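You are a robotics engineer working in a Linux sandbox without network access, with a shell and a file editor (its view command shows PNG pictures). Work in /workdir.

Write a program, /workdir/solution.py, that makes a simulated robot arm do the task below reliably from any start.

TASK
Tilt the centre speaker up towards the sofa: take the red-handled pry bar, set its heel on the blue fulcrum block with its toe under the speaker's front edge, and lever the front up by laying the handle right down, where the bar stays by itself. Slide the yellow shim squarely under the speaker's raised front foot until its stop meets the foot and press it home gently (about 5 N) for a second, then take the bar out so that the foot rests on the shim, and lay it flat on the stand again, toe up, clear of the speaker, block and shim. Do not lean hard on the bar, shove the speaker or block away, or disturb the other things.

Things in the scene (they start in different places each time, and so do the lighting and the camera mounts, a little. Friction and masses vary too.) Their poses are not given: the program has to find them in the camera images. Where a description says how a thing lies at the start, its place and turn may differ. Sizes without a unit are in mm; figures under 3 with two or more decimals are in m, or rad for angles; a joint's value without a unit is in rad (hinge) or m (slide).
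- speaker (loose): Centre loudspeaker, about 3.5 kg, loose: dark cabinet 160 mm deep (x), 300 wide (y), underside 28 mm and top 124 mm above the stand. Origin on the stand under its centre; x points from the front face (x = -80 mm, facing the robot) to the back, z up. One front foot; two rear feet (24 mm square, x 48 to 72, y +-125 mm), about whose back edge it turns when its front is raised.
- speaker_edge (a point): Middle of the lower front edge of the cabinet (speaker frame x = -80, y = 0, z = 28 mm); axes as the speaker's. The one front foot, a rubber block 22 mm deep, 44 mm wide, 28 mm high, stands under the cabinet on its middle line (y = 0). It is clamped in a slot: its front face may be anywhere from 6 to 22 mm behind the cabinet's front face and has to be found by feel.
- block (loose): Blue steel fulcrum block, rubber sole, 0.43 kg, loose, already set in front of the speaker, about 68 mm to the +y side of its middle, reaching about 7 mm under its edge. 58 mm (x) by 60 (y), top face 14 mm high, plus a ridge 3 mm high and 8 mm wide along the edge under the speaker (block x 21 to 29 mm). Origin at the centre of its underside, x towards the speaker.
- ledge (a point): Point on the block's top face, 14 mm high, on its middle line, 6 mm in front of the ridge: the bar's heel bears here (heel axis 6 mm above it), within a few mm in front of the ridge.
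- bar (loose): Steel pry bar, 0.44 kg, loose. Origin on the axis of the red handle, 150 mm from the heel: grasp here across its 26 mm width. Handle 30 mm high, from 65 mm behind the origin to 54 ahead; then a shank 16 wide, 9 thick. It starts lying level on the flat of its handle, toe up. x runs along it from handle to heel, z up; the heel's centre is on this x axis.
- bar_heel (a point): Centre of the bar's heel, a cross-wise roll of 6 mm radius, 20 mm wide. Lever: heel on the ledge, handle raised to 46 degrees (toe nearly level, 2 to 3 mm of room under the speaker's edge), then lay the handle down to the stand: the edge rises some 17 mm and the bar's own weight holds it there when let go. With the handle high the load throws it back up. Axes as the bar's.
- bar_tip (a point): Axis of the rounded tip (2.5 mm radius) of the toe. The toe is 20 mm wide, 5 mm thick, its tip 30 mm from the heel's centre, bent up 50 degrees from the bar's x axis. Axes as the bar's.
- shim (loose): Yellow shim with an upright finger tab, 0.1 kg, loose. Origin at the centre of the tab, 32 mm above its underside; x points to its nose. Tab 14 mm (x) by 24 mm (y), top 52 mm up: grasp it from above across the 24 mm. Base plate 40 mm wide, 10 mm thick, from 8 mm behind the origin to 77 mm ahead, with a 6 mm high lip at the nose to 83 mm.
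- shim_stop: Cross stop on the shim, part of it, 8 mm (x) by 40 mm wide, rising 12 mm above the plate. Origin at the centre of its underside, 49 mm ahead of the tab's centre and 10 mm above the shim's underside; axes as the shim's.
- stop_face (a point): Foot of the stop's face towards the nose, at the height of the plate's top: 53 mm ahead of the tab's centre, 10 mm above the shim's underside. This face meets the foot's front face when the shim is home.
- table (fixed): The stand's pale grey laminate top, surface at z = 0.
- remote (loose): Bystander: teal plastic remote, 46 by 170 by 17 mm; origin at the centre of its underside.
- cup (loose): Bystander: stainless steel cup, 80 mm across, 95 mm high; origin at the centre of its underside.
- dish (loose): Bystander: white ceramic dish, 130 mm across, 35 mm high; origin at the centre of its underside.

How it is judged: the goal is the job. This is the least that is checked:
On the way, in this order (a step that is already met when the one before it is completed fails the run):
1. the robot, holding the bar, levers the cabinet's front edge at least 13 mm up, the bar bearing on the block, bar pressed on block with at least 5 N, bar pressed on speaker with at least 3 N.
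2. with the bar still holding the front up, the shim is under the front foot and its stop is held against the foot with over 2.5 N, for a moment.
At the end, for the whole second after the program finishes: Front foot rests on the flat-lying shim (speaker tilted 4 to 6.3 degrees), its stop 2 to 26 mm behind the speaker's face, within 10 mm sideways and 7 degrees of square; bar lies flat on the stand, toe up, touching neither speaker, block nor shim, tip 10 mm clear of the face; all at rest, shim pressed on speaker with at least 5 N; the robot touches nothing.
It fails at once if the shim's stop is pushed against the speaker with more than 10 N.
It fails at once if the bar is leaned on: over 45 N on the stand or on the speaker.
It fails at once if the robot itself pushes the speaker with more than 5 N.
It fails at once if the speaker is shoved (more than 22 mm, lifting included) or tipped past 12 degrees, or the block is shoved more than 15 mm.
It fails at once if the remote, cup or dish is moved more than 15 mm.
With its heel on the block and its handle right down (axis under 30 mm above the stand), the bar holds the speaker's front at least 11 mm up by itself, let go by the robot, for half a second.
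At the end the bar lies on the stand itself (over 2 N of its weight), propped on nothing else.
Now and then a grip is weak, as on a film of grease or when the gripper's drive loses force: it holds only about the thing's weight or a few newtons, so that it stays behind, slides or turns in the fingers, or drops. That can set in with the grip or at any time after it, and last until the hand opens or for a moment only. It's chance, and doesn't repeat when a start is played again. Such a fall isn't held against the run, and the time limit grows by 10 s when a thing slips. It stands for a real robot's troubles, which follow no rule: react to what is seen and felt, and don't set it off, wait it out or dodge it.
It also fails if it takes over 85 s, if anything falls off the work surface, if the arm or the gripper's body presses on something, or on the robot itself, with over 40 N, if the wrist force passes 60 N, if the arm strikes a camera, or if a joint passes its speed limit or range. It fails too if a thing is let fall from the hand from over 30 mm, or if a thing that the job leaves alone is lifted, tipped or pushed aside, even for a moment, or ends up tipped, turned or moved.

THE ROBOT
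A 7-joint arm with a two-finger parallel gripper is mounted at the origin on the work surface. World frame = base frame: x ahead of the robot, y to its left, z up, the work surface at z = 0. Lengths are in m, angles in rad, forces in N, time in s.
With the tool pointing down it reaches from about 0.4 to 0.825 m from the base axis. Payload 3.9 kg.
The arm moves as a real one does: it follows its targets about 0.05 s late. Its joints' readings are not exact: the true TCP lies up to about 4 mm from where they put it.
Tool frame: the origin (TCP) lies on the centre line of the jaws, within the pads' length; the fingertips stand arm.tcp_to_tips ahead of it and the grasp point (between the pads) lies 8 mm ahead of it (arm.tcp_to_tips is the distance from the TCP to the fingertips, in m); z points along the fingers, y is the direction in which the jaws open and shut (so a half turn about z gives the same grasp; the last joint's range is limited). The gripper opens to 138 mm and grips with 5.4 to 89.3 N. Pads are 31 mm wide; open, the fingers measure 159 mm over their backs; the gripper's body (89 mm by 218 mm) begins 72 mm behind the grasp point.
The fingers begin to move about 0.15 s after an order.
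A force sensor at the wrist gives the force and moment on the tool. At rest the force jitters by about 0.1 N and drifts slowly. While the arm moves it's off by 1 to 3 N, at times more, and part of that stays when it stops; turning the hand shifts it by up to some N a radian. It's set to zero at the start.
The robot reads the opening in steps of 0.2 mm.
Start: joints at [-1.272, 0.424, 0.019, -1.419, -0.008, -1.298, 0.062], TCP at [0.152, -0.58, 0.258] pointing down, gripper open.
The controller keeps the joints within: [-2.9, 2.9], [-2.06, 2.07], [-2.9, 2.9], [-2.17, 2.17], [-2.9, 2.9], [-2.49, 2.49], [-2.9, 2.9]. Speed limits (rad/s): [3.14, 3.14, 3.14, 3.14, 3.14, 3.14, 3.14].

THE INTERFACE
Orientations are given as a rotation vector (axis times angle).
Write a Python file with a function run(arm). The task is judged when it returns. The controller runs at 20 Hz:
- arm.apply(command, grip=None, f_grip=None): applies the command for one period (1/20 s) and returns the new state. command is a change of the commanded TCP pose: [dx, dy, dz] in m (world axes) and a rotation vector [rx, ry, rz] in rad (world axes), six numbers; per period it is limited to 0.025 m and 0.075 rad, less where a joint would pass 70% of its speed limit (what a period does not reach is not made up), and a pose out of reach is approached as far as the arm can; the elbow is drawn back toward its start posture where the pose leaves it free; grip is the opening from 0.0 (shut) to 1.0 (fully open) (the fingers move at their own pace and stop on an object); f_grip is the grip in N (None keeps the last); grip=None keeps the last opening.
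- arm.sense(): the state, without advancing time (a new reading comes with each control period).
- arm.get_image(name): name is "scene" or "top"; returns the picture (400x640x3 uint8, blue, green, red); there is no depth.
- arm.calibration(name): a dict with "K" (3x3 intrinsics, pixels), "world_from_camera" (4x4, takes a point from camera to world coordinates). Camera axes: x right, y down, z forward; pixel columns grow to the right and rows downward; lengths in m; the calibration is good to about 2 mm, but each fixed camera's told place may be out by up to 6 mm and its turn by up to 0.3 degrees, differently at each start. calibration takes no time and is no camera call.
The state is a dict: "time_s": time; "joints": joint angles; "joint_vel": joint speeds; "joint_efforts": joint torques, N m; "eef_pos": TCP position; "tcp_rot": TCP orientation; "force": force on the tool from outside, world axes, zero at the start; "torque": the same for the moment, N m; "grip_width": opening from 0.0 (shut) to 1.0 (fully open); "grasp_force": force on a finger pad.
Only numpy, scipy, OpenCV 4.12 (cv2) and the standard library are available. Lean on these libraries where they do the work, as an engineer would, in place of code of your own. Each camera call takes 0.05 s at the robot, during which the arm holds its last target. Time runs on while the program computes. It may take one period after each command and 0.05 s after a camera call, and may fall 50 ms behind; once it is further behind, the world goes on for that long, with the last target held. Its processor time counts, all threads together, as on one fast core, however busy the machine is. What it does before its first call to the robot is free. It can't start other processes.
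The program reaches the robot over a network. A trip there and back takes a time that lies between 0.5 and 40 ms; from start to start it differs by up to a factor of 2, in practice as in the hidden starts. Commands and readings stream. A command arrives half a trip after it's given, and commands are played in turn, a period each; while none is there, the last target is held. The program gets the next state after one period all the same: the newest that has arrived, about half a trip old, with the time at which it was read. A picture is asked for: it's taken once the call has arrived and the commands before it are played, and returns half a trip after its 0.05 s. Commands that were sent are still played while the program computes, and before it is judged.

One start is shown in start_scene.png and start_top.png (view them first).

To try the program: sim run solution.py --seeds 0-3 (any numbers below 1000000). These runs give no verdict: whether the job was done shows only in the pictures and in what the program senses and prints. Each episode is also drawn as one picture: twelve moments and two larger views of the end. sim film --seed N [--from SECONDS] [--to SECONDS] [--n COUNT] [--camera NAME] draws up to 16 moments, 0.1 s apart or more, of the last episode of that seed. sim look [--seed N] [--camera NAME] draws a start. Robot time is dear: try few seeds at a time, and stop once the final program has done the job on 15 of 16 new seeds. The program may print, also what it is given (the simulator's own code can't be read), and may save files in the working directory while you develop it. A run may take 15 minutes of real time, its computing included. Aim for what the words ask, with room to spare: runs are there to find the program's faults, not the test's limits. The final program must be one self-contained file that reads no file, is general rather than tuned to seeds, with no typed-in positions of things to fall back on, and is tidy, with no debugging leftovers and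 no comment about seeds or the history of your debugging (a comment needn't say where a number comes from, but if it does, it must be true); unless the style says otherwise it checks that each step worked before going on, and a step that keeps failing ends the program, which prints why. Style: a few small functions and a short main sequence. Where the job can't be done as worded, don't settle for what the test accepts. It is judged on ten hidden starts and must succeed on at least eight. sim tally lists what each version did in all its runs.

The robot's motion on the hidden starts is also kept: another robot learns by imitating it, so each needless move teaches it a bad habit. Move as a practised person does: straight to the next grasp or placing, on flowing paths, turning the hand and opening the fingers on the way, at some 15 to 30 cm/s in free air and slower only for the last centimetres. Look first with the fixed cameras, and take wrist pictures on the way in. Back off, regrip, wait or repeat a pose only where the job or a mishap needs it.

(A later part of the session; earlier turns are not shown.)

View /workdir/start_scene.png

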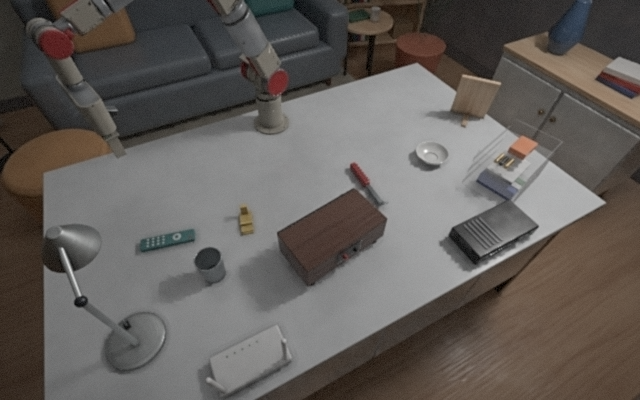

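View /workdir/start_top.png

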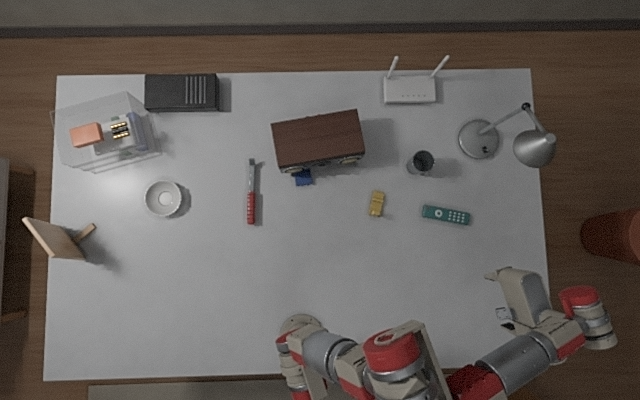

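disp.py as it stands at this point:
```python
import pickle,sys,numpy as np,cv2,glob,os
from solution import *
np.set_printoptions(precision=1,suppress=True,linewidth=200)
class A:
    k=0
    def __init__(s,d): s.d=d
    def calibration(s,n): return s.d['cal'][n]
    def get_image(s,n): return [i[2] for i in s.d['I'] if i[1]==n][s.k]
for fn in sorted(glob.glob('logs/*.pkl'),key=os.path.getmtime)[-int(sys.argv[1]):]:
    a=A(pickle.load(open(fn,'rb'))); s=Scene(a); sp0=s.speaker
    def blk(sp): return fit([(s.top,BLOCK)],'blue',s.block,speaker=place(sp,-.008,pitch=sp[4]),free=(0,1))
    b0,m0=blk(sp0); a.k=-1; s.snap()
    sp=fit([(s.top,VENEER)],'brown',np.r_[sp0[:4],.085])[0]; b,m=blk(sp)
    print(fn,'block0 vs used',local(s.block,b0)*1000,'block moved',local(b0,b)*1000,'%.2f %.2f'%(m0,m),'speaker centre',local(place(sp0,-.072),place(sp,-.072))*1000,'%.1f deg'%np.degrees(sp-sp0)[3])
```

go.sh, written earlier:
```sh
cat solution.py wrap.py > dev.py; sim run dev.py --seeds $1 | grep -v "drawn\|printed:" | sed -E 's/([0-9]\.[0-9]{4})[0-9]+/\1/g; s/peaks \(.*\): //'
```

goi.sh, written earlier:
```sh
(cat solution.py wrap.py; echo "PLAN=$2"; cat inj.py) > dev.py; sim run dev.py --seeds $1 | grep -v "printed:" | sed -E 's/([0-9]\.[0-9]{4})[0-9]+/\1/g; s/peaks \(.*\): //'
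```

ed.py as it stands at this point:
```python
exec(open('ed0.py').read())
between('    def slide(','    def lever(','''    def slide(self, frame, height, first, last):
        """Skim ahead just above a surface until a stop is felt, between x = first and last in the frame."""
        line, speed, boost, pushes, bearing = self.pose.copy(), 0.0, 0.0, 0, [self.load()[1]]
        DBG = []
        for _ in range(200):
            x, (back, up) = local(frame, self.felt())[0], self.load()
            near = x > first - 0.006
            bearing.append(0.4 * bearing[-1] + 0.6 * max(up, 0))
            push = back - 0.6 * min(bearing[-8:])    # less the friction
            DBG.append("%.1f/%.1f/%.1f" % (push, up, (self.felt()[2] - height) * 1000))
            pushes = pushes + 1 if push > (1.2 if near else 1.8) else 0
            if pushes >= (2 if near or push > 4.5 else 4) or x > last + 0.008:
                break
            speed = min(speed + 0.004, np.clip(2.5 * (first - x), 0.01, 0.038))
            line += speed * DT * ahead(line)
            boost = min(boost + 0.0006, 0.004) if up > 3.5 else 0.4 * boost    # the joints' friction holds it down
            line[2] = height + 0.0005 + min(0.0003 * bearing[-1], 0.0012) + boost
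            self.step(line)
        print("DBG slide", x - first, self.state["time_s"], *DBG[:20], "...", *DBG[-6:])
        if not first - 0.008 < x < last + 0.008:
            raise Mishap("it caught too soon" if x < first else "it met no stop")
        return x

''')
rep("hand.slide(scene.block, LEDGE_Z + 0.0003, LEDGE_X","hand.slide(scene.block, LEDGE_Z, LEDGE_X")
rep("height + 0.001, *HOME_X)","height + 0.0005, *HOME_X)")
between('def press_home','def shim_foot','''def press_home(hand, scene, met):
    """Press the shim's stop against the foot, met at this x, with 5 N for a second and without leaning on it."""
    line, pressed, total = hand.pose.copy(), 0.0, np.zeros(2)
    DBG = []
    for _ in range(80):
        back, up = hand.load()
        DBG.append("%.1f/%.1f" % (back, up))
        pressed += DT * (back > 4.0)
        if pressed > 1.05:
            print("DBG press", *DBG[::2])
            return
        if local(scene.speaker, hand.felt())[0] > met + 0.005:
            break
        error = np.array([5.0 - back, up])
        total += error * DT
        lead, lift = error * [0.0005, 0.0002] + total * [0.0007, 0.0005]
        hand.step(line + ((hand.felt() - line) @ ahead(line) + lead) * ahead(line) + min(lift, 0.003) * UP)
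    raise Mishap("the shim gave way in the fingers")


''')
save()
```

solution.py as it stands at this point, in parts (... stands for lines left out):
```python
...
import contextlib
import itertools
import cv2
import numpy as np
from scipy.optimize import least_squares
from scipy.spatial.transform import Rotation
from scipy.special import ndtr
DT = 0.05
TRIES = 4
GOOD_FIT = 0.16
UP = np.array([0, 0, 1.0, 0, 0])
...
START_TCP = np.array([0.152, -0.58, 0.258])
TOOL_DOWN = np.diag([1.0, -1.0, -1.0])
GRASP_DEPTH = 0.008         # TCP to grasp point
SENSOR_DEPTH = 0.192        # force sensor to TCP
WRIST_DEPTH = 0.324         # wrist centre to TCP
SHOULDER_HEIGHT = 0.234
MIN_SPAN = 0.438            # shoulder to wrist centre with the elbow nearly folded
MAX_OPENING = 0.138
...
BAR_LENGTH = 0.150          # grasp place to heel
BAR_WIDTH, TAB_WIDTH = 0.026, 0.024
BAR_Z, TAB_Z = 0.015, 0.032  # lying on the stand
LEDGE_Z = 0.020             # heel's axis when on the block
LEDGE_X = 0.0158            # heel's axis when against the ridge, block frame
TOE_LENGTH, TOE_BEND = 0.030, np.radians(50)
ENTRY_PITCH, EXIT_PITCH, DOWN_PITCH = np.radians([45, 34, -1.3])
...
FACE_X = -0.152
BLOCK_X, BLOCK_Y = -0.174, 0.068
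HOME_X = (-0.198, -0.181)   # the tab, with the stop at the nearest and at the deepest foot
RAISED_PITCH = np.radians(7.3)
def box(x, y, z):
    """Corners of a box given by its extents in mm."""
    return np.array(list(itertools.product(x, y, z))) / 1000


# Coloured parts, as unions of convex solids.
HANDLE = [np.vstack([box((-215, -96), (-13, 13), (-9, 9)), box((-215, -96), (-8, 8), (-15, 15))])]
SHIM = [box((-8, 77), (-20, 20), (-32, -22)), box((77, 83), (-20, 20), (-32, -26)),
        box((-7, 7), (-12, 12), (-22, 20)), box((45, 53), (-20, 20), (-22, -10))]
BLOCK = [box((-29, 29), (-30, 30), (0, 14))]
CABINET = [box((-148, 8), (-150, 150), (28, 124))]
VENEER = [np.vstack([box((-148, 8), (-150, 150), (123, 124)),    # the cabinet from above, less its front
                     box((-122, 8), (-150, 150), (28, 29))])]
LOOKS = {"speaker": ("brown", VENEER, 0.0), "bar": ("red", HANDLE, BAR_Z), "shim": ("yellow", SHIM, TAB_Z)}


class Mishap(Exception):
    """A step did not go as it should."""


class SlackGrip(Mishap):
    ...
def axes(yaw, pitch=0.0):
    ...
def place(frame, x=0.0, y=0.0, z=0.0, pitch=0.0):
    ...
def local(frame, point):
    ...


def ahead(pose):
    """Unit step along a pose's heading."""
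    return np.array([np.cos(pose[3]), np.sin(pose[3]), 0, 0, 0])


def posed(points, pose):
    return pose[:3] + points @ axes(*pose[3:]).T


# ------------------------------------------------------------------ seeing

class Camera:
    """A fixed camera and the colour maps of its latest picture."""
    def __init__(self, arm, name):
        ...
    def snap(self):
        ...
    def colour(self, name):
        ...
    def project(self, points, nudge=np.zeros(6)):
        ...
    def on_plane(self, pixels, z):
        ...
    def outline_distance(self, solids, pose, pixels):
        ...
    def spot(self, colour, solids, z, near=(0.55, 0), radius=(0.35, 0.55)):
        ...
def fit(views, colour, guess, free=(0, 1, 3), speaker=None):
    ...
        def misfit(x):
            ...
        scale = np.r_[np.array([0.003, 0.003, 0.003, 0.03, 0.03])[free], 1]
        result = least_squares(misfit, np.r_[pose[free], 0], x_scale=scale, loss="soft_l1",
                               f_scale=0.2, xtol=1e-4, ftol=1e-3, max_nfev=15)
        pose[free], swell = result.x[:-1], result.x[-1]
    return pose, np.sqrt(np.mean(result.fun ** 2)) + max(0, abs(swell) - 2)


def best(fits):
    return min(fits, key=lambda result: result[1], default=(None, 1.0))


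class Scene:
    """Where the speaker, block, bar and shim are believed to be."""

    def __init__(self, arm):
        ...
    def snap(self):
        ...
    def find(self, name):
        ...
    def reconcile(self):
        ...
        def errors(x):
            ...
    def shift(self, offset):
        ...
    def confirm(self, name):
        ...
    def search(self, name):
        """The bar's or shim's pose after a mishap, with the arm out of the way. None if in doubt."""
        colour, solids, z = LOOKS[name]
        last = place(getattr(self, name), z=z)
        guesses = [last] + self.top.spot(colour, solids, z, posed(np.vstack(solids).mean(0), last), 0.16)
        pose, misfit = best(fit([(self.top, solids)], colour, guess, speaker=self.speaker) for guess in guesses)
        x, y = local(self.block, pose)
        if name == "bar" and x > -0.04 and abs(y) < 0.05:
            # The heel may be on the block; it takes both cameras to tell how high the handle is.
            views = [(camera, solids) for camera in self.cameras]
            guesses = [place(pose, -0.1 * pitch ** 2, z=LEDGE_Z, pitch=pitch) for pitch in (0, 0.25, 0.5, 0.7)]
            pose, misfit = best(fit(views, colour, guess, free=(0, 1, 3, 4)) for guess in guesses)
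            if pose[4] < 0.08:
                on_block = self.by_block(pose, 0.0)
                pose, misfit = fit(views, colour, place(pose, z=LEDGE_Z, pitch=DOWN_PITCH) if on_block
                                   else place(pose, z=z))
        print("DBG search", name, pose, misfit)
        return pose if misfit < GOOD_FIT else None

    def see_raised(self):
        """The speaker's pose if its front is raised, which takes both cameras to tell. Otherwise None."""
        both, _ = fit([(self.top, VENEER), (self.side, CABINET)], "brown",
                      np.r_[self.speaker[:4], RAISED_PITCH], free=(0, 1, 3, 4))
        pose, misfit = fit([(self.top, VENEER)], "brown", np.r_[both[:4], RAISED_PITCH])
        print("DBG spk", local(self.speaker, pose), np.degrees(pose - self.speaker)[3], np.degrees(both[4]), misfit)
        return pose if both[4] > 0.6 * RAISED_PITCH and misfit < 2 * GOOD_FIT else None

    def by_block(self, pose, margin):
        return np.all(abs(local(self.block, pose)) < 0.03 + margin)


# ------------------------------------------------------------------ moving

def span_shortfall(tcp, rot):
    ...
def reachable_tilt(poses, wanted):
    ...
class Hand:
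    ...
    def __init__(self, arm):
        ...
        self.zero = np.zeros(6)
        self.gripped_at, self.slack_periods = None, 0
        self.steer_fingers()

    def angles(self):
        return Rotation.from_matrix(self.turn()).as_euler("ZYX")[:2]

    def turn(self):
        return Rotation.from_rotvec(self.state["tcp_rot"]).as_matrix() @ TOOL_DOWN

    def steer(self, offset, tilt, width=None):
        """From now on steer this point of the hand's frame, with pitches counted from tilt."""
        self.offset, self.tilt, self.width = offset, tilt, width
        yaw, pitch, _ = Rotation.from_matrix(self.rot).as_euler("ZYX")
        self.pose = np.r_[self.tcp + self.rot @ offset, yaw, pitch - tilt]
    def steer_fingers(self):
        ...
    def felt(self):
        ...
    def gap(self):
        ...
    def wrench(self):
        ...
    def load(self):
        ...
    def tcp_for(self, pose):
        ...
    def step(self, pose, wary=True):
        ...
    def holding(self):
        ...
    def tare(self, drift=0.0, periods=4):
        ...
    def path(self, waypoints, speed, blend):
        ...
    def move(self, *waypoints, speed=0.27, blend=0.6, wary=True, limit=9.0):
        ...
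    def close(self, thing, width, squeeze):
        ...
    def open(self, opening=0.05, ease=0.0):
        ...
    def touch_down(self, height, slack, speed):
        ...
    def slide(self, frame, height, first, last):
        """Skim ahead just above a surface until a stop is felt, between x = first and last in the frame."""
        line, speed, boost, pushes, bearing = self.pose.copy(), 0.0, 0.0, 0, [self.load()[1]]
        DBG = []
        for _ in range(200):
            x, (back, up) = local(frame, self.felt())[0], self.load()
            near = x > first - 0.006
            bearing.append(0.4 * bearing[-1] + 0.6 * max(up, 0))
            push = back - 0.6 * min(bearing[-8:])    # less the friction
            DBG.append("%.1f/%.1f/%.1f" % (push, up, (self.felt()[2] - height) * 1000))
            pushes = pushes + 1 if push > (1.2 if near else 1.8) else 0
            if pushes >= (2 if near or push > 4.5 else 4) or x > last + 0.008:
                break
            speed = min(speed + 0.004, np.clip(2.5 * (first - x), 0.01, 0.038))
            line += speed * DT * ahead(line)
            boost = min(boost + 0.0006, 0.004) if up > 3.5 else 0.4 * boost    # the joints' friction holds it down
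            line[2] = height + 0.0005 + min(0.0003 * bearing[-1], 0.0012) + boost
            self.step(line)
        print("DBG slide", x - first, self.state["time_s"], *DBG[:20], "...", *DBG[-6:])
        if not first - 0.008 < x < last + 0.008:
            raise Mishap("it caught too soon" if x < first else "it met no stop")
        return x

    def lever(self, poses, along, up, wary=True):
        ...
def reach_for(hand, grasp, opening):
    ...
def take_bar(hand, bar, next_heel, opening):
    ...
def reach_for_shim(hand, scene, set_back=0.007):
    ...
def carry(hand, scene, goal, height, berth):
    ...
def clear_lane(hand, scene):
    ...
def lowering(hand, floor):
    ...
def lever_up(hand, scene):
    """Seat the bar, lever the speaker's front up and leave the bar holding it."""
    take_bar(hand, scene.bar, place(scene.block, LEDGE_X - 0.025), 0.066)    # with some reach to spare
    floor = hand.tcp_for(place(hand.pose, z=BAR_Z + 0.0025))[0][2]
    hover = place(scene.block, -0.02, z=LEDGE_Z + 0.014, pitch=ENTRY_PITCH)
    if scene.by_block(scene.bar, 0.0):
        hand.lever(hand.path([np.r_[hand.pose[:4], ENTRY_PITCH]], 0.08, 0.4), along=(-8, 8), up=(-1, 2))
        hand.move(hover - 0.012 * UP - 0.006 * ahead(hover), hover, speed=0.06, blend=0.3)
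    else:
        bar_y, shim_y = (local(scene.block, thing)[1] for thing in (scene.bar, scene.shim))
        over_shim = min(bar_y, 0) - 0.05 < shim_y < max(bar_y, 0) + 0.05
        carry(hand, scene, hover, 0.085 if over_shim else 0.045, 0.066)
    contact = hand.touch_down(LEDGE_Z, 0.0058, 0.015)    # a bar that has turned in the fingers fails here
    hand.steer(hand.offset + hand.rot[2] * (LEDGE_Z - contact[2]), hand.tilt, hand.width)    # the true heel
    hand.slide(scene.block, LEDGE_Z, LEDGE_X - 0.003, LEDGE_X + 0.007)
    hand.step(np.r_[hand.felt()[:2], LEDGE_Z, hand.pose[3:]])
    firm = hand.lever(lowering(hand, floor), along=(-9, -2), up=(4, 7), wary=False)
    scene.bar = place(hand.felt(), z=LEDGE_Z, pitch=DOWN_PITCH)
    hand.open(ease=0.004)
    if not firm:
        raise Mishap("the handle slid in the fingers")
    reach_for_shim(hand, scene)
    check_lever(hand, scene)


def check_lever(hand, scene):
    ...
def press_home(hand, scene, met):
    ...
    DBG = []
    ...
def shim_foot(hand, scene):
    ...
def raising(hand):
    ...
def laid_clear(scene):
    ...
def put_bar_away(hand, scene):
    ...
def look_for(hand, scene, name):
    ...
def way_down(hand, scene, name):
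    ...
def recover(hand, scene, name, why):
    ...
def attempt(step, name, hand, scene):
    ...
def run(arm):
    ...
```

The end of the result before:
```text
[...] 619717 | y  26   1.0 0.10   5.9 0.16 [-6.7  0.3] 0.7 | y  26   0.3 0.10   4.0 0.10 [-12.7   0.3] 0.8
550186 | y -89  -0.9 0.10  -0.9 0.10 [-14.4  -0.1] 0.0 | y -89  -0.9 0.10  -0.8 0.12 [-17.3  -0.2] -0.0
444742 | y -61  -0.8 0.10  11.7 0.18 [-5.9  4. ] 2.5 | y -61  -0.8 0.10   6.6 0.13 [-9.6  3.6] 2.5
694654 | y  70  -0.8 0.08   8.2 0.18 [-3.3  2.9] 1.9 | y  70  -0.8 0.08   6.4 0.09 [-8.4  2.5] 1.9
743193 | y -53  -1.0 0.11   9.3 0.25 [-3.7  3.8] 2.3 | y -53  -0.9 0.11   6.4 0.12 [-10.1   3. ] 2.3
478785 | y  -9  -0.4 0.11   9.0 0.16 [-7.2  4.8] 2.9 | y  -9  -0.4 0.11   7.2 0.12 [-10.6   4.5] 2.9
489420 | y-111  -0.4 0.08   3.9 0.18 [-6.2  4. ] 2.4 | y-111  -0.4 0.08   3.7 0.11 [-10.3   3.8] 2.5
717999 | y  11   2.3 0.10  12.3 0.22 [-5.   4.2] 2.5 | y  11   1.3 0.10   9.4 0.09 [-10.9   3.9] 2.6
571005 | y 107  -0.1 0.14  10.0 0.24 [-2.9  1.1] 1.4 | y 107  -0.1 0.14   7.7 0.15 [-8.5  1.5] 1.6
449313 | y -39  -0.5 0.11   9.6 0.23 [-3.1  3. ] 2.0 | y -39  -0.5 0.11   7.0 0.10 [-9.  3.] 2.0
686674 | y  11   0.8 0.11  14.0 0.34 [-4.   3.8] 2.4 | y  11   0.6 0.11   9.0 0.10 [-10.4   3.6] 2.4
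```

```bash
cd /workdir && cat > ed.py <<'E'
exec(open('ed0.py').read())
rep("box((-122, 8), (-150, 150), (28, 29))","box((-98, 8), (-150, 150), (28, 29))")
rep("both[4] > 0.6 * RAISED_PITCH","both[4] > RAISED_PITCH / 2")
rep("push = back - 0.6 * min(bearing[-8:])    # less","push = back - 0.6 * min(bearing[-8 if near else -1:])    # less")
rep("near or push > 4.5 else 4","near or push > 4.0 else 4")
save()
E
python3 ed.py; sh go.sh 14,16,17,20 | cut -c1-330; python3 disp.py 4
```

```text
seed 14: ran (33.77 s, 0.31 s of it while the program computed)
  {'wrist_N': 11.38, 'joint_speed': 0.46}
    DBG h 0.0010 0.0022
    DBG slide 0.0038 9.2583 -1.0/2.7/-0.4 -1.2/2.6/-0.3 -1.5/2.6/-0.2 -1.4/2.4/-0.4 -2.0/3.0/-0.4 -1.5/2.8/-0.7 -0.8/2.8/-0.5 0.3/3.4/0.1 1.0/2.9/0.4 0.9/2.1/0.3 0.3/2.9/0.3 0.3/2.9/0.3 0.4/2.8/0.4 -0.1/3.1/0.5 0.2/2.2/0.4 -0.4/3.2/0.5 -0.0/2.0/0.4 -0.0/2.2/0.5 -0.1/2.2/0.5 0.3/1.9/0.4 ... 0.4/1.7/0.5 0.4/1.8/0.5 0.5/1.2/0.5 0.9
    DBG give [0.     0.     0.0033] [-8.1985  0.2682  7.9207]
    DBG confirm bar 0.0083 -0.0314 0.0999
    DBG spk [-0.0105  0.0036] 2.4455 9.0127 0.1039
    DBG across 0.0071 0.0691 0.0078
    DBG h -2.5634e-05 -0.1398
    DBG slide -0.0001 20.8917 -3.9/7.7/-0.5 -4.5/6.2/-0.5 -4.7/6.0/-0.5 -4.5/5.8/-0.5 -4.9/5.3/-0.5 -3.7/4.2/-0.5 -2.6/0.7/-0.4 0.3/1.0/-0.1 -0.5/1.0/0.7 -0.4/-0.3/0.9 0.0/-0.2/1.0 -0.3/0.9/1.2 -0.2/-0.2/1.3 -0.2/0.1/1.4 -0.2/0.2/1.2 -0.1/0.5/0.9 -0.0/-0.2/0.6 -0.0/-0.1/0.5 -0.1/0.1/0.5 -0.0/-0.1/0.3 ... 0.1/0.4/0.0 0.0/0.2/0.1 
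    DBG press 2.6/1.5 3.3/1.8 3.2/1.7 3.4/1.8 3.6/2.0 4.8/2.4 4.7/2.0 4.6/1.9 4.8/2.1 4.8/2.1 4.9/2.2 4.9/2.1 5.0/2.5 5.0/2.6 5.0/2.4
    DBG give [ 0.     -0.0002  0.0008] [ 4.9773 -0.4858  4.2357]
    DBG h 0.0008 5.1321e-05
    DBG confirm bar 0.0011 0.0022 0.1088
    DBG rest [-0.0006 -0.0007] [0.0023 0.    ]
    Done: the foot rests on the shim and the bar is laid down.
    T 30.1
    DBG spk [-0.0035 -0.0007] -0.9311 5.6383 0.1053
    AUDIT speaker moved [ 2.4399 -0.8152] -0.9 deg | stop behind face 10.8 side -3.8 yaw 0.9 felt [ 4.6279 -2.0742] 0.12 0.10
    logs/686674.pkl
seed 16: ran (37.36 s, 0.4 s of it while the program computed)
  {'wrist_N': 12.52, 'joint_speed': 0.4}
    DBG h -0.0009 0.0020
    DBG slide 0.0035 9.8167 -2.0/4.2/-0.1 -2.1/4.5/-0.1 -2.1/4.5/-0.1 -2.5/3.4/-0.1 -3.0/2.3/-0.0 -1.7/2.4/0.1 -0.5/2.6/0.1 0.4/2.7/0.2 -0.2/2.9/0.2 0.1/1.1/0.3 -0.3/1.5/0.2 -0.2/2.2/0.2 -0.0/2.0/0.3 0.1/1.0/0.2 -0.0/1.1/0.2 0.2/1.2/0.2 -0.2/2.6/0.2 -0.3/2.0/0.2 -0.1/0.8/0.3 -0.3/1.1/0.3 ... -0.0/1.0/0.3 0.1/0.8/0.2 0.3/0.7/0.3 
    DBG give [ 0.     -0.      0.0059] [-8.4341  0.3338  9.8841]
    DBG confirm bar 0.0014 -0.0170 0.1177
    DBG spk [-0.0083  0.0023] 1.6815 6.9195 0.1039
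    DBG across 0.0008 0.0639 0.0013
    DBG h -0.0002 -0.1360
    DBG slide 0.0157 22.7417 -1.9/4.5/-0.5 -1.8/3.5/-0.5 -2.9/2.8/-0.5 -2.8/3.8/-0.5 -3.4/4.1/-0.5 -3.6/4.5/-0.5 -2.9/1.7/-0.5 -0.7/0.8/-0.2 -0.3/0.3/0.2 -0.5/-0.9/0.1 -0.2/-0.6/0.1 -0.3/-0.5/0.3 -0.2/-0.1/0.3 -0.2/-0.6/0.3 -0.2/-1.0/0.3 -0.1/-0.5/0.2 -0.1/-0.2/0.2 -0.3/-0.8/0.1 -0.3/-1.3/0.0 -0.1/-0.1/-0.0 ... -0.1/-0.5/0.0 -0.
    DBG press 2.8/1.4 3.6/1.7 3.8/2.0 4.0/2.2 4.3/2.5 4.6/3.0 4.8/3.2 5.1/3.7 5.3/3.8 5.5/4.3 5.8/4.8 6.0/4.8 5.7/3.4 6.0/4.0
    put_bar_away at 26.6 s: the grip lost its force
    DBG give [ 0.      0.0005 -0.0026] [2.0309 1.3427 1.5452]
    DBG h 0.0006 0.0299
    DBG confirm bar 0.0005 -0.0042 0.1271
    DBG rest [ 0.0001 -0.0001] [-0.0042  0.    ]
    Done: the foot rests on the shim and the bar is laid down.
    T 33.35
    DBG spk [-0.0051 -0.0002] 0.0474 4.7320 0.1059
    AUDIT speaker moved [0.8549 0.0713] -0.0 deg | stop behind face 26.0 side 0.9 yaw -0.1 felt [21.9001 -0.4284] 0.10 0.11
    logs/484224.pkl
seed 17: ran (33.89 s, 0.46 s of it while the program computed)
  {'wrist_N': 12.01, 'joint_speed': 0.43}
    DBG h 0.0017 0.0032
    DBG slide 0.0031 9.0667 -0.5/5.1/-0.2 -1.0/5.2/-0.1 -1.7/4.6/-0.2 -2.0/2.7/-0.2 -2.0/1.8/-0.0 -0.9/2.0/0.1 0.0/2.8/0.2 0.7/2.2/0.3 -0.1/2.0/0.4 0.3/0.5/0.4 0.1/1.9/0.4 0.1/2.4/0.3 0.4/1.6/0.4 -0.3/1.7/0.4 0.1/1.1/0.4 0.7/0.8/0.4 0.5/1.5/0.3 0.3/2.3/0.3 0.2/2.0/0.3 -0.4/2.0/0.4 ... 0.2/1.5/0.4 0.2/1.1/0.4 0.1/1.4/0.4 0.7/1.0/
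    DBG give [-0.     0.     0.002] [-8.9007  0.0466  8.0507]
    DBG confirm bar 0.0037 -0.0177 0.1172
    DBG spk [-0.0103  0.0035] 2.3016 6.3726 0.1155
    DBG across 0.0049 0.0695 0.0036
    DBG h -0.0002 -0.1392
    DBG slide 0.0042 21.0 -2.7/5.3/-0.5 -3.0/5.4/-0.5 -4.1/5.1/-0.5 -4.2/5.5/-0.5 -4.6/5.4/-0.5 -3.8/4.1/-0.5 -2.8/0.8/-0.5 -0.2/0.1/-0.1 -0.0/0.2/0.6 -0.3/-0.2/0.7 -0.1/-1.4/0.9 -0.3/-1.1/1.2 -0.1/0.2/1.4 -0.2/-0.1/1.4 -0.1/-0.1/1.3 -0.1/0.6/1.0 -0.2/-0.7/0.8 -0.1/-0.2/0.7 -0.1/-0.2/0.5 -0.2/-0.9/0.3 ... -0.1/-0.5/0.0 -0.0/0.0/
    DBG press 2.5/1.1 3.3/1.2 3.3/1.5 3.3/1.3 4.4/2.0 4.5/1.4 4.5/1.5 4.5/1.5 4.7/1.8 4.8/1.7 4.8/1.6 4.9/1.7 4.9/1.8 4.9/1.9 5.0/1.9
    DBG give [0.     0.     0.0018] [5.0104 0.2853 3.8789]
    DBG h 0.0009 0.0370
    DBG confirm bar 0.0024 -0.0091 0.1188
    DBG rest [-0.0007 -0.0037] [-0.0091  0.    ]
    Done: the foot rests on the shim and the bar is laid down.
    T 30.1167
    DBG spk [-0.0047 -0.0004] -0.3635 3.6947 0.1180
    AUDIT speaker moved [ 1.2263 -0.3949] -0.4 deg | stop behind face 14.8 side -1.9 yaw 0.3 felt [10.1984 -1.0068] 0.11 0.10
    logs/755247.pkl
seed 20: ran (35.12 s, 0.33 s of it while the program computed)
  {'wrist_N': 10.92, 'joint_speed': 0.38}
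    DBG h -0.0007 0.0312
    DBG slide 0.0022 11.125 -1.8/4.4/-0.2 -1.9/4.5/-0.1 -2.2/4.9/-0.1 -2.6/3.8/-0.1 -2.8/1.6/-0.0 -0.9/0.5/0.5 -0.4/1.4/0.6 0.5/2.6/0.1 0.4/2.3/0.3 -0.4/1.4/0.4 -0.5/1.4/0.4 -0.1/1.0/0.4 0.4/0.7/0.4 0.3/0.8/0.4 0.3/1.1/0.3 0.3/1.1/0.3 0.5/0.6/0.3 0.6/0.4/0.3 0.6/1.0/0.3 0.4/1.6/0.2 ... 0.4/1.2/0.3 0.2/0.9/0.3 0.6/0.4/0.4 1.0/1.3
    DBG give [-0.0007  0.      0.0035] [-10.3859  -0.9166   7.9659]
    DBG confirm bar 0.0028 -0.0229 0.1210
    DBG spk [-0.0085  0.0021] 1.6934 7.2177 0.1192
    DBG across -0.0031 0.0735 -0.0028
    DBG h -4.7653e-05 -0.1404
    DBG slide 0.0027 22.3833 -3.5/7.1/-0.5 -3.8/5.9/-0.5 -3.9/3.4/-0.5 -4.1/5.6/-0.5 -4.1/5.8/-0.5 -4.1/4.8/-0.5 -2.6/0.4/-0.5 -0.6/-0.4/-0.3 -0.1/0.1/0.1 -0.3/-0.3/0.0 -0.0/-0.9/0.1 -0.2/-1.5/0.3 -0.4/-1.4/0.5 -0.1/-0.4/0.6 -0.1/-1.0/0.4 -0.0/-0.4/0.3 -0.1/-0.5/0.3 -0.0/-0.3/0.2 0.0/-0.0/0.1 -0.1/-0.6/0.1 ... -0.0/-0.3/0.0 0.1/
    DBG press 2.5/1.2 3.3/1.7 3.7/2.2 4.1/2.2 4.7/3.6 5.2/4.6 5.7/5.5 5.4/3.2 6.0/4.4 5.7/2.4 5.9/2.4 6.4/3.1 6.5/2.3 6.8/2.6
    DBG give [ 0.    -0.     0.001] [3.7312 0.6745 1.2221]
    DBG h 0.0006 0.1997
    DBG confirm bar 0.0006 -0.0174 0.1250
    DBG rest [ 0.0002 -0.0021] [-0.0175  0.    ]
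    Done: the foot rests on the shim and the bar is laid down.
    T 31.35
    DBG spk [-0.0045 -0.0001] -0.4701 4.8256 0.1120
    AUDIT speaker moved [ 1.2794 -0.0881] -0.5 deg | stop behind face 15.3 side 0.7 yaw 0.4 felt [ 8.6808 -1.501 ] 0.12 0.11
    logs/698866.pkl
4 run
logs/686674.pkl block0 vs used [-0.3 -0. ] block moved [-3.8  0.5] 0.07 0.07 speaker centre [-7.9  1. ] 1.5 deg
logs/755247.pkl block0 vs used [-0.   0.1] block moved [-6.6  0.2] 0.06 0.07 speaker centre [-9.   0.7] 1.9 deg
logs/698866.pkl block0 vs used [-0.1 -0.1] block moved [-6.5  1.2] 0.07 0.06 speaker centre [-7.1  0.6] 1.2 deg
logs/484224.pkl block0 vs used [-0.4 -0.1] block moved [-3.7 -0.4] 0.06 0.06 speaker centre [-7.3  0.3] 1.7 deg
```

```bash
cd /workdir && cat > ed.py <<'E'
exec(open('ed0.py').read())
rep('''    contact = hand.touch_down(LEDGE_Z, 0.0058, 0.015)    # a bar that has turned in the fingers fails here
    hand.steer(hand.offset + hand.rot[2] * (LEDGE_Z - contact[2]), hand.tilt, hand.width)    # the true heel
''','''    droop = hand.touch_down(LEDGE_Z, 0.011, 0.015)[2] - LEDGE_Z
    if droop > 0.005:
        raise Mishap("the bar has turned in the fingers")
    hand.steer(hand.offset - droop * hand.rot[2], hand.tilt, hand.width)    # the heel as it was felt
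''')
save()
E
python3 ed.py; cp solution.py dbg_version.py
sh goi.sh 12,2,8 "{'571005':[('lever_up','carry','deg>35','soft',3)],'489420':[('lever_up','carry','deg>25','soft',2)],'694654':[('lever_up','carry','deg>15','soft',3)]}" | cut -c1-150; python3 disp.py 3
```

```text
seed 12: ran (44.43 s, 0.34 s of it while the program computed)
  {'wrist_N': 12.15, 'joint_speed': 0.51}
    lever_up at 4.1 s: the grip lost its force
    INJECT lever_up carry soft 3 8.1417
    DBG h 0.0129 -0.0007
    lever_up at 9.0 s: it touched down too high
    DBG confirm bar 0.0174 0.0238 0.1200
    DBG h -0.0014 0.0010
    DBG slide 0.0016 18.2583 -3.1/4.5/-0.3 -3.1/4.7/-0.2 -3.3/4.4/-0.2 -3.8/3.4/-0.3 -3.2/3.4/0.0 -2.3/3.4/0.1 -1.3/3.3/0.1 -0.7/4.3/0.4 -0.8/2.7/0.5 
    DBG give [ 0.     -0.0022  0.0051] [-5.7839 -2.8707  8.4617]
    DBG confirm bar 0.0035 -0.0035 0.1051
    DBG spk [-0.009   0.0017] 1.8137 7.8418 0.1428
    DBG across 0.0024 0.0645 0.0032
    DBG h -0.0003 -0.1380
    DBG slide 0.0167 30.775 -2.5/5.8/-0.5 -2.5/6.2/-0.5 -4.0/5.1/-0.5 -4.0/4.9/-0.5 -3.9/5.3/-0.5 -4.0/4.7/-0.5 -2.8/1.2/-0.5 -0.6/2.8/-0.2 -1.0/-0.6/
    DBG press 2.4/1.0 3.3/0.9 3.5/1.5 3.8/1.9 4.0/2.2 4.3/2.2 4.5/2.4 4.7/2.6 4.7/2.6 4.9/2.6 5.0/2.9 5.1/2.9 5.2/3.2 5.3/3.4 5.4/3.6
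    DBG give [0.     0.0007 0.0002] [3.3267 1.7126 2.2808]
    DBG h 0.0007 -0.0001
    DBG confirm bar 0.0028 0.0038 0.1164
    DBG rest [0.0028 0.0007] [0.0038 0.    ]
    Done: the foot rests on the shim and the bar is laid down.
    T 40.0333
    DBG spk [-0.0039  0.    ] -0.3683 5.2803 0.1517
    AUDIT speaker moved [ 2.035 -0.007] -0.4 deg | stop behind face 23.6 side -0.8 yaw 0.4 felt [21.735  -1.3164] 0.16 0.10
    logs/571005.pkl
seed 2: ran (40.76 s, 0.3 s of it while the program computed)
  {'wrist_N': 10.14, 'joint_speed': 0.44}
    INJECT lever_up carry soft 2 6.3167
    DBG h 0.0107 0.0439
    lever_up at 7.6 s: the bar has turned in the fingers
    DBG confirm bar 0.0068 0.0014 0.1038
    DBG h -0.0030 0.1898
    DBG slide 0.0003 16.8333 -1.9/4.3/-0.3 -2.1/4.5/-0.2 -2.3/4.7/-0.2 -2.6/4.3/-0.3 -3.1/2.7/-0.2 -2.1/1.8/0.1 -1.2/2.3/0.6 -0.2/0.8/0.3 0.0/1.3/0.4 
    DBG give [-0.     -0.      0.0052] [-9.0775 -1.1898  9.154 ]
    DBG confirm bar 0.0055 -0.0152 0.1121
    DBG spk [-0.0101  0.0035] 2.4531 7.0462 0.1082
    DBG across 0.0037 0.0707 0.0037
    DBG h -5.2821e-05 -0.1400
    DBG slide 0.0106 28.2083 -3.8/9.2/-0.5 -4.4/7.7/-0.5 -4.2/2.9/-0.5 -4.1/5.8/-0.5 -4.3/5.9/-0.5 -3.8/3.6/-0.5 -2.7/0.6/-0.5 -0.1/1.2/-0.1 -0.6/1.4/
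    DBG press 2.6/1.6 3.3/1.9 3.3/2.0 3.3/1.9 4.5/2.2 4.5/2.4 4.6/2.4 4.7/2.7 4.8/2.6 4.9/2.8 5.0/2.8 5.0/2.9 5.1/2.9 5.1/3.0
    DBG give [ 0.      0.0001 -0.0015] [-0.1106  1.3324 -1.1633]
    DBG h 0.0028 0.2093
    DBG confirm bar 0.0034 -0.0126 0.1126
    DBG rest [ 0.0034 -0.0014] [-0.0127  0.    ]
    Done: the foot rests on the shim and the bar is laid down.
    T 37.125
    DBG spk [-0.0038 -0.0005] -0.5641 4.3559 0.1087
    AUDIT speaker moved [ 2.1248 -0.6084] -0.5 deg | stop behind face 21.7 side -2.8 yaw 0.5 felt [15.7155 -1.0713] 0.12 0.11
    logs/489420.pkl
seed 8: ran (41.84 s, 0.33 s of it while the program computed)
  {'wrist_N': 18.54, 'joint_speed': 0.46}
    INJECT lever_up carry soft 3 6.075
    lever_up at 7.0 s: the hand met something on its way
    DBG confirm bar 0.0002 -0.0259 0.1143
    DBG h -0.0026 0.0999
    DBG slide 0.0007 16.2333 -2.5/5.8/-0.3 -2.1/5.4/-0.1 -2.1/5.6/-0.2 -2.8/4.8/-0.2 -3.4/3.1/-0.1 -1.3/0.3/0.2 0.1/0.8/0.7 1.0/1.7/0.2 0.9/2.5/0.3 -0
    DBG give [0.     0.0001 0.0059] [-7.7721  0.0654  8.7802]
    DBG confirm bar 0.0023 -0.0145 0.1235
    DBG spk [-0.0089  0.0027] 1.9784 6.5322 0.0958
    DBG across -0.0028 0.0719 -0.0017
    DBG h -9.0753e-05 -0.1400
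    DBG slide 0.0111 28.675 -3.4/6.9/-0.5 -3.8/6.0/-0.5 -4.2/4.9/-0.5 -4.6/6.9/-0.5 -4.6/6.5/-0.5 -4.2/4.9/-0.5 -3.1/1.4/-0.5 -0.9/0.5/-0.2 -0.6/1.1/0
    DBG press 2.7/1.7 3.4/1.8 3.5/1.8 3.7/2.4 3.9/2.1 4.2/2.5 4.3/2.5 4.5/2.7 4.7/2.9 4.8/3.0 5.0/3.2 4.9/2.4 5.0/2.5 5.2/2.8 5.2/2.2
    DBG give [0.     0.     0.0004] [2.2561 0.5341 0.5774]
    DBG h 0.0005 0.0987
    DBG confirm bar 0.0034 -0.0226 0.1250
    DBG rest [ 0.0033 -0.0026] [-0.0227  0.    ]
    Done: the foot rests on the shim and the bar is laid down.
    T 37.8917
    DBG spk [-0.0042 -0.0004] -0.3904 4.2597 0.0980
    AUDIT speaker moved [ 1.7562 -0.2736] -0.4 deg | stop behind face 25.6 side 2.4 yaw 0.4 felt [16.4865 -1.1082] 0.10 0.12
    logs/694654.pkl
seed 2 drawn, picture: /workdir/pics/film_82_2.png
seed 8 drawn, picture: /workdir/pics/film_82_8.png
seed 12 drawn, picture: /workdir/pics/film_82_12.png
3 run
logs/694654.pkl block0 vs used [-0.1  0.1] block moved [-5.1  1.2] 0.06 0.07 speaker centre [-7.   0.5] 1.6 deg
logs/489420.pkl block0 vs used [-0.1  0.3] block moved [-4.3  0.3] 0.06 0.08 speaker centre [-7.8  0.5] 1.9 deg
logs/571005.pkl block0 vs used [-0.1  0.2] block moved [-2.4 -0.2] 0.06 0.06 speaker centre [-6.8  0.1] 1.4 deg
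```

```bash
cd /workdir && sed -i '/DBG/d' solution.py && cat > ed.py <<'E'
exec(open('ed0.py').read())
rep('''VENEER = [np.vstack([box((-148, 8), (-150, 150), (123, 124)),    # the cabinet from above, less its front
                     box((-98, 8), (-150, 150), (28, 29))])]
''','''# The cabinet as the top camera sees it, cut back below so as to leave out its dark front.
VENEER = [np.vstack([box((-148, 8), (-150, 150), (123, 124)), box((-98, 8), (-150, 150), (28, 29))])]
''')
rep('''def best(fits):
''','''def best(fits):
    """The (pose, misfit) with the least misfit."""
''')
rep('''    def by_block(self, pose, margin):
''','''    def by_block(self, pose, margin=0.0):
        """Is the pose over the block, or within this margin of it?"""
''')
rep("self.by_block(pose, 0.0)","self.by_block(pose)")
rep("scene.by_block(scene.bar, 0.0)","scene.by_block(scene.bar)")
rep('''def posed(points, pose):
''','''def posed(points, pose):
    """Points of a thing's frame in the world."""
''')
rep('''    def turn(self):
''','''    def turn(self):
        """The hand's axes as the joints read them; z points back along the fingers."""
''')
rep('''        """Skim ahead just above a surface until a stop is felt, between x = first and last in the frame."""
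''','''        """Skim ahead just above a surface until a stop is felt, between x = first and last in the frame.

        Returns the x of the stop. Short of it, a lasting push means that something is being shoved.
        """
''')
rep('''            boost = min(boost + 0.0006, 0.004) if up > 3.5 else 0.4 * boost    # the joints' friction holds it down
''','''            boost = min(boost + 0.0006, 0.004) if up > 3.5 else 0.4 * boost    # lift off if pressed down
''')
save()
E
python3 ed.py; python3 -m pyflakes solution.py 2>&1 | head; awk 'length>118' solution.py; sed -n 440,660p solution.py; md5sum solution.py
```

```bash
cd /workdir && sh go.sh 100-103; python3 disp.py 4
```

```text
            self.step(self.pose)
            if self.gap() > opening - 0.012:
                break

    def touch_down(self, height, slack, speed):
        """Lower the thing until it bears, within slack of this height. Returns its pose then."""
        self.tare(-speed * UP)
        while self.load()[1] < 2.2:
            if self.felt()[2] < height - slack or self.pose[2] < height - slack - 0.004:
                raise Mishap("it met nothing to bear on")
            self.step(self.pose - speed * DT * UP)
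        contact = self.felt()
        self.step(np.r_[self.pose[:2], contact[2], self.pose[3:]])
        if contact[2] > height + slack:
            raise Mishap("it touched down too high")
        return contact

    def slide(self, frame, height, first, last):
        """Skim ahead just above a surface until a stop is felt, between x = first and last in the frame.

        Returns the x of the stop. Short of it, a lasting push means that something is being shoved.
        """
        line, speed, boost, pushes, bearing = self.pose.copy(), 0.0, 0.0, 0, [self.load()[1]]
        for _ in range(200):
            x, (back, up) = local(frame, self.felt())[0], self.load()
            near = x > first - 0.006
            bearing.append(0.4 * bearing[-1] + 0.6 * max(up, 0))
            push = back - 0.6 * min(bearing[-8 if near else -1:])    # less the friction
            pushes = pushes + 1 if push > (1.2 if near else 1.8) else 0
            if pushes >= (2 if near or push > 4.0 else 4) or x > last + 0.008:
                break
            speed = min(speed + 0.004, np.clip(2.5 * (first - x), 0.01, 0.038))
            line += speed * DT * ahead(line)
            boost = min(boost + 0.0006, 0.004) if up > 3.5 else 0.4 * boost    # lift off if pressed down
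            line[2] = height + 0.0005 + min(0.0003 * bearing[-1], 0.0012) + boost
            self.step(line)
        if not first - 0.008 < x < last + 0.008:
            raise Mishap("it caught too soon" if x < first else "it met no stop")
        return x

    def lever(self, poses, along, up, wary=True):
        """Follow the poses, giving way to keep the forces on the hand along the bar and upwards in range.

        Returns whether the grip stayed firm.
        """
        least, most = np.transpose([along, (-1.5, 1.5), up])
        give, excess, firm = np.zeros(3), np.zeros(3), True
        for pose in poses:
            force = (self.wrench() - self.zero)[:3] @ axes(pose[3])
            if np.linalg.norm(force) > 35:
                raise Mishap("the bar is jammed")
            excess += 0.5 * (force - np.clip(force, least, most) - excess)
            give = np.clip(give + 0.001 * DT * excess, -0.012, 0.012)
            self.step(pose + np.r_[axes(pose[3]) @ (give + 0.0002 * excess), 0, 0], wary)
            firm &= self.slack_periods <= 5 and give[2] > -0.009
        return firm


# ------------------------------------------------------------------ the job

def reach_for(hand, grasp, opening):
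    """Go over whatever stands about and come down on the grasp along the fingers."""
    here = hand.pose
    above = grasp + np.r_[axes(*grasp[3:])[:, 2] * 0.075, 0, 0]
    distance = np.linalg.norm((grasp - here)[:3])
    if distance < 0.02:
        return hand.move(grasp, blend=0.2)
    if here[2] < above[2] - 0.02:
        route = [np.r_[here[:3] + hand.rot[:, 2] * (above[2] - here[2] - 0.01), here[3:]]]
    elif distance > 0.3:
        bearings = np.linspace(np.arctan2(here[1], here[0]), np.arctan2(above[1], above[0]), 8)
        radii = np.linspace(np.hypot(*here[:2]), np.hypot(*above[:2]), 8)
        arc = np.linspace(here, above + 0.04 * UP, 8)
        arc[:, :2] = np.c_[radii * np.cos(bearings), radii * np.sin(bearings)]
        route = list(arc[1:-1])
    else:
        route = []
    hand.opening = opening
    hand.move(*route, above, grasp, speed=[0.29] * (len(route) + 1) + [0.18], blend=0.7)


def take_bar(hand, bar, next_heel, opening):
    """Grip the handle, with the hand tilted enough to reach the bar's next lying place too."""
    grasp = np.r_[posed(np.array([-BAR_LENGTH, 0, 0.005]), bar), bar[3:]]
    tilt = reachable_tilt([grasp, place(next_heel, -BAR_LENGTH, z=0.02)], 0.0)
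    reach_for(hand, grasp + [0, 0, 0.008 * np.sin(tilt), 0, tilt], opening)
    hand.zero = hand.wrench()
    hand.close(bar, BAR_WIDTH, 70.0)


def reach_for_shim(hand, scene, set_back=0.007):
    """Bring the open fingers round the tab, leaning back so that the hand will clear the speaker."""
    grasp = place(scene.shim, -set_back, z=0.046)
    grasp[4] = reachable_tilt([grasp, place(scene.speaker, FACE_X - 0.11, z=0.046)], -0.14)
    if np.linalg.norm((grasp - hand.pose)[:3]) > 0.012:
        reach_for(hand, grasp, 0.056)


def carry(hand, scene, goal, height, berth):
    """Carry the held thing to the goal at this height, passing the speaker's face at this distance."""
    start, front = hand.pose, FACE_X - berth
    (x, y), (goal_x, goal_y) = local(scene.speaker, start), local(scene.speaker, goal)
    route = [np.r_[start[:2], height, start[3], start[4] + 0.15 * (goal[4] - start[4])]]
    if x > front:
        route.append(place(scene.speaker, front, y, height, 0.3 * goal[4]))
    route.append(place(scene.speaker, min(goal_x, front), goal_y, max(height, goal[2] + 0.028), 0.65 * goal[4]))
    hand.move(*route, goal, speed=[0.25] * len(route) + [0.1])


def clear_lane(hand, scene):
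    """If the shim lies where the bar's handle has to come down, move it across to the other side."""
    x, y = local(scene.block, posed(np.vstack(SHIM), scene.shim)).T
    if x.max() < -0.225 or y.min() > 0.045 or y.max() < -0.045:
        return
    bar_side = max(local(scene.speaker, place(scene.bar, end))[1] for end in (0.02, -0.215))
    side = np.clip(bar_side + 0.09, -0.15, -0.03) if bar_side < 0 else -0.15
    reach_for_shim(hand, scene, set_back=0.0)
    hand.close(scene.shim, TAB_WIDTH, 50.0)
    carry(hand, scene, place(scene.speaker, FACE_X - 0.12, side, TAB_Z + 0.008), TAB_Z + 0.035, 0.12)
    scene.shim = place(hand.touch_down(TAB_Z, 0.005, 0.012), z=TAB_Z)
    hand.open()


def lowering(hand, floor):
    """Poses that turn the bar about its heel until the hand has come down to the floor height."""
    pose, rate = hand.pose.copy(), 0.0
    while hand.state["eef_pos"][2] > floor and pose[4] > -0.11:
        rate = min(rate + 0.07, 0.42, 0.08 + 14 * (hand.state["eef_pos"][2] - floor))
        pose[4] -= rate * DT
        yield pose


def lever_up(hand, scene):
    """Seat the bar, lever the speaker's front up and leave the bar holding it."""
    take_bar(hand, scene.bar, place(scene.block, LEDGE_X - 0.025), 0.066)    # with some reach to spare
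    floor = hand.tcp_for(place(hand.pose, z=BAR_Z + 0.0025))[0][2]
    hover = place(scene.block, -0.02, z=LEDGE_Z + 0.014, pitch=ENTRY_PITCH)
    if scene.by_block(scene.bar):
        hand.lever(hand.path([np.r_[hand.pose[:4], ENTRY_PITCH]], 0.08, 0.4), along=(-8, 8), up=(-1, 2))
        hand.move(hover - 0.012 * UP - 0.006 * ahead(hover), hover, speed=0.06, blend=0.3)
    else:
        bar_y, shim_y = (local(scene.block, thing)[1] for thing in (scene.bar, scene.shim))
        over_shim = min(bar_y, 0) - 0.05 < shim_y < max(bar_y, 0) + 0.05
        carry(hand, scene, hover, 0.085 if over_shim else 0.045, 0.066)
    droop = hand.touch_down(LEDGE_Z, 0.011, 0.015)[2] - LEDGE_Z
    if droop > 0.005:
        raise Mishap("the bar has turned in the fingers")
    hand.steer(hand.offset - droop * hand.rot[2], hand.tilt, hand.width)    # the heel as it was felt
    hand.slide(scene.block, LEDGE_Z, LEDGE_X - 0.003, LEDGE_X + 0.007)
    hand.step(np.r_[hand.felt()[:2], LEDGE_Z, hand.pose[3:]])
    firm = hand.lever(lowering(hand, floor), along=(-9, -2), up=(4, 7), wary=False)
    scene.bar = place(hand.felt(), z=LEDGE_Z, pitch=DOWN_PITCH)
    hand.open(ease=0.004)
    if not firm:
        raise Mishap("the handle slid in the fingers")
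    reach_for_shim(hand, scene)
    check_lever(hand, scene)


def check_lever(hand, scene):
    """See that the front stays up, and where the toe has dragged the speaker.

    The handle lies where the hand left it, so it also shows the cameras' sideways error.
    """
    scene.snap()
    bar, speaker = scene.confirm("bar"), scene.see_raised()
    if bar is None:
        raise Mishap("the handle is not seen lying where it was left")
    if speaker is None:
        raise Mishap("the speaker's front is not seen raised")
    scene.speaker = speaker
    from_above, misfit = fit([(scene.top, HANDLE)], "red", bar)
    left_at = scene.bar.copy()
    across = local(left_at, place(from_above if misfit < GOOD_FIT else bar, -BAR_LENGTH))[1]
    scene.shift(-across * axes(left_at[3])[:, 1])
    scene.bar = left_at


def press_home(hand, scene, met):
    """Press the shim's stop against the foot, met at this x, with 5 N for a second and without leaning on it."""
    line, pressed, total = hand.pose.copy(), 0.0, np.zeros(2)
    for _ in range(80):
        back, up = hand.load()
        pressed += DT * (back > 4.0)
        if pressed > 1.05:
            return
        if local(scene.speaker, hand.felt())[0] > met + 0.005:
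            break
        error = np.array([5.0 - back, up])
        total += error * DT
        lead, lift = error * [0.0005, 0.0002] + total * [0.0007, 0.0005]
        hand.step(line + ((hand.felt() - line) @ ahead(line) + lead) * ahead(line) + min(lift, 0.003) * UP)
    raise Mishap("the shim gave way in the fingers")


def shim_foot(hand, scene):
    """Slide the shim under the raised foot and press it home."""
    reach_for_shim(hand, scene)
    hand.close(scene.shim, TAB_WIDTH, 50.0)
    x, y = local(scene.speaker, scene.shim)
    if abs(y) < 0.025 and x > FACE_X - 0.11:
        # Its nose may be under the foot already, so there is little headroom.
        lifted = hand.pose + 0.003 * UP
        hand.move(lifted, place(scene.speaker, min(x - 0.004, HOME_X[0] - 0.01), z=lifted[2]),
                  speed=[0.015, 0.04], blend=0.2, limit=20.0)
    else:
        carry(hand, scene, place(scene.speaker, FACE_X - 0.092, z=TAB_Z + 0.008),
              TAB_Z + (0.05 if y > 0.03 else 0.025), 0.11)
    height = hand.touch_down(TAB_Z, 0.005, 0.011)[2]
    met = hand.slide(scene.speaker, height + 0.0005, *HOME_X)
    press_home(hand, scene, met)
    scene.shim = place(hand.felt(), z=TAB_Z)
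    hand.open(0.046, ease=0.003)


def raising(hand):
    """Poses that raise the handle and draw the heel back, so that the toe does not shove the speaker on."""
    start = hand.pose.copy()
    for pose in hand.path([np.r_[start[:4], EXIT_PITCH]], 0.06, 0.5):
        toe_travel = TOE_LENGTH * (np.cos(TOE_BEND - pose[4]) - np.cos(TOE_BEND - start[4]))
        pose = pose - min(1.3 * toe_travel, 0.0045) * ahead(pose)    # by then the foot is nearly down
5012408d78c955847fdb5ccc0d323ca0  solution.py
```

```text
seed 100: ran (35.73 s, 0.42 s of it while the program computed)
  {'wrist_N': 10.49, 'joint_speed': 0.42}
    Done: the foot rests on the shim and the bar is laid down.
    T 31.9167
    AUDIT speaker moved [ 2.1666 -0.5996] -0.6 deg | stop behind face 17.5 side 0.2 yaw 0.6 felt [13.5564 -1.1898] 0.14 0.10
    logs/646166.pkl
seed 101: ran (35.73 s, 0.41 s of it while the program computed)
  {'wrist_N': 12.11, 'joint_speed': 0.41}
    Done: the foot rests on the shim and the bar is laid down.
    T 32.3083
    AUDIT speaker moved [ 2.6916 -0.7469] -0.6 deg | stop behind face 25.1 side -1.5 yaw 0.5 felt [21.4515 -1.0708] 0.13 0.09
    logs/525011.pkl
seed 102: ran (42.8 s, 0.39 s of it while the program computed)
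  {'wrist_N': 10.32, 'joint_speed': 0.4}
    shim_foot at 23.2 s: the grip lost its force
    Done: the foot rests on the shim and the bar is laid down.
    T 38.5917
    AUDIT speaker moved [ 2.9876 -1.0542] -0.8 deg | stop behind face 13.0 side -1.2 yaw 0.8 felt [ 9.4261 -1.3222] 0.12 0.09
    logs/473466.pkl
seed 103: ran (34.63 s, 0.37 s of it while the program computed)
  {'wrist_N': 9.55, 'joint_speed': 0.46}
    Done: the foot rests on the shim and the bar is laid down.
    T 30.9583
    AUDIT speaker moved [ 1.4481 -0.3677] -0.5 deg | stop behind face 20.5 side -1.3 yaw 0.4 felt [18.0189 -1.2595] 0.12 0.08
    logs/581357.pkl
4 run
logs/525011.pkl block0 vs used [-0.  0.] block moved [-3.6  0.5] 0.05 0.06 speaker centre [-7.1  0.5] 2.0 deg
logs/646166.pkl block0 vs used [-0.2 -0. ] block moved [-3.8  1. ] 0.06 0.06 speaker centre [-7.2  0.5] 1.8 deg
logs/581357.pkl block0 vs used [ 0.1 -0.1] block moved [-4.9 -0.3] 0.06 0.05 speaker centre [-8.7  1.2] 1.8 deg
logs/473466.pkl block0 vs used [-0. -0.] block moved [-4.5  0.6] 0.06 0.06 speaker centre [-7.3  0.6] 1.6 deg
```

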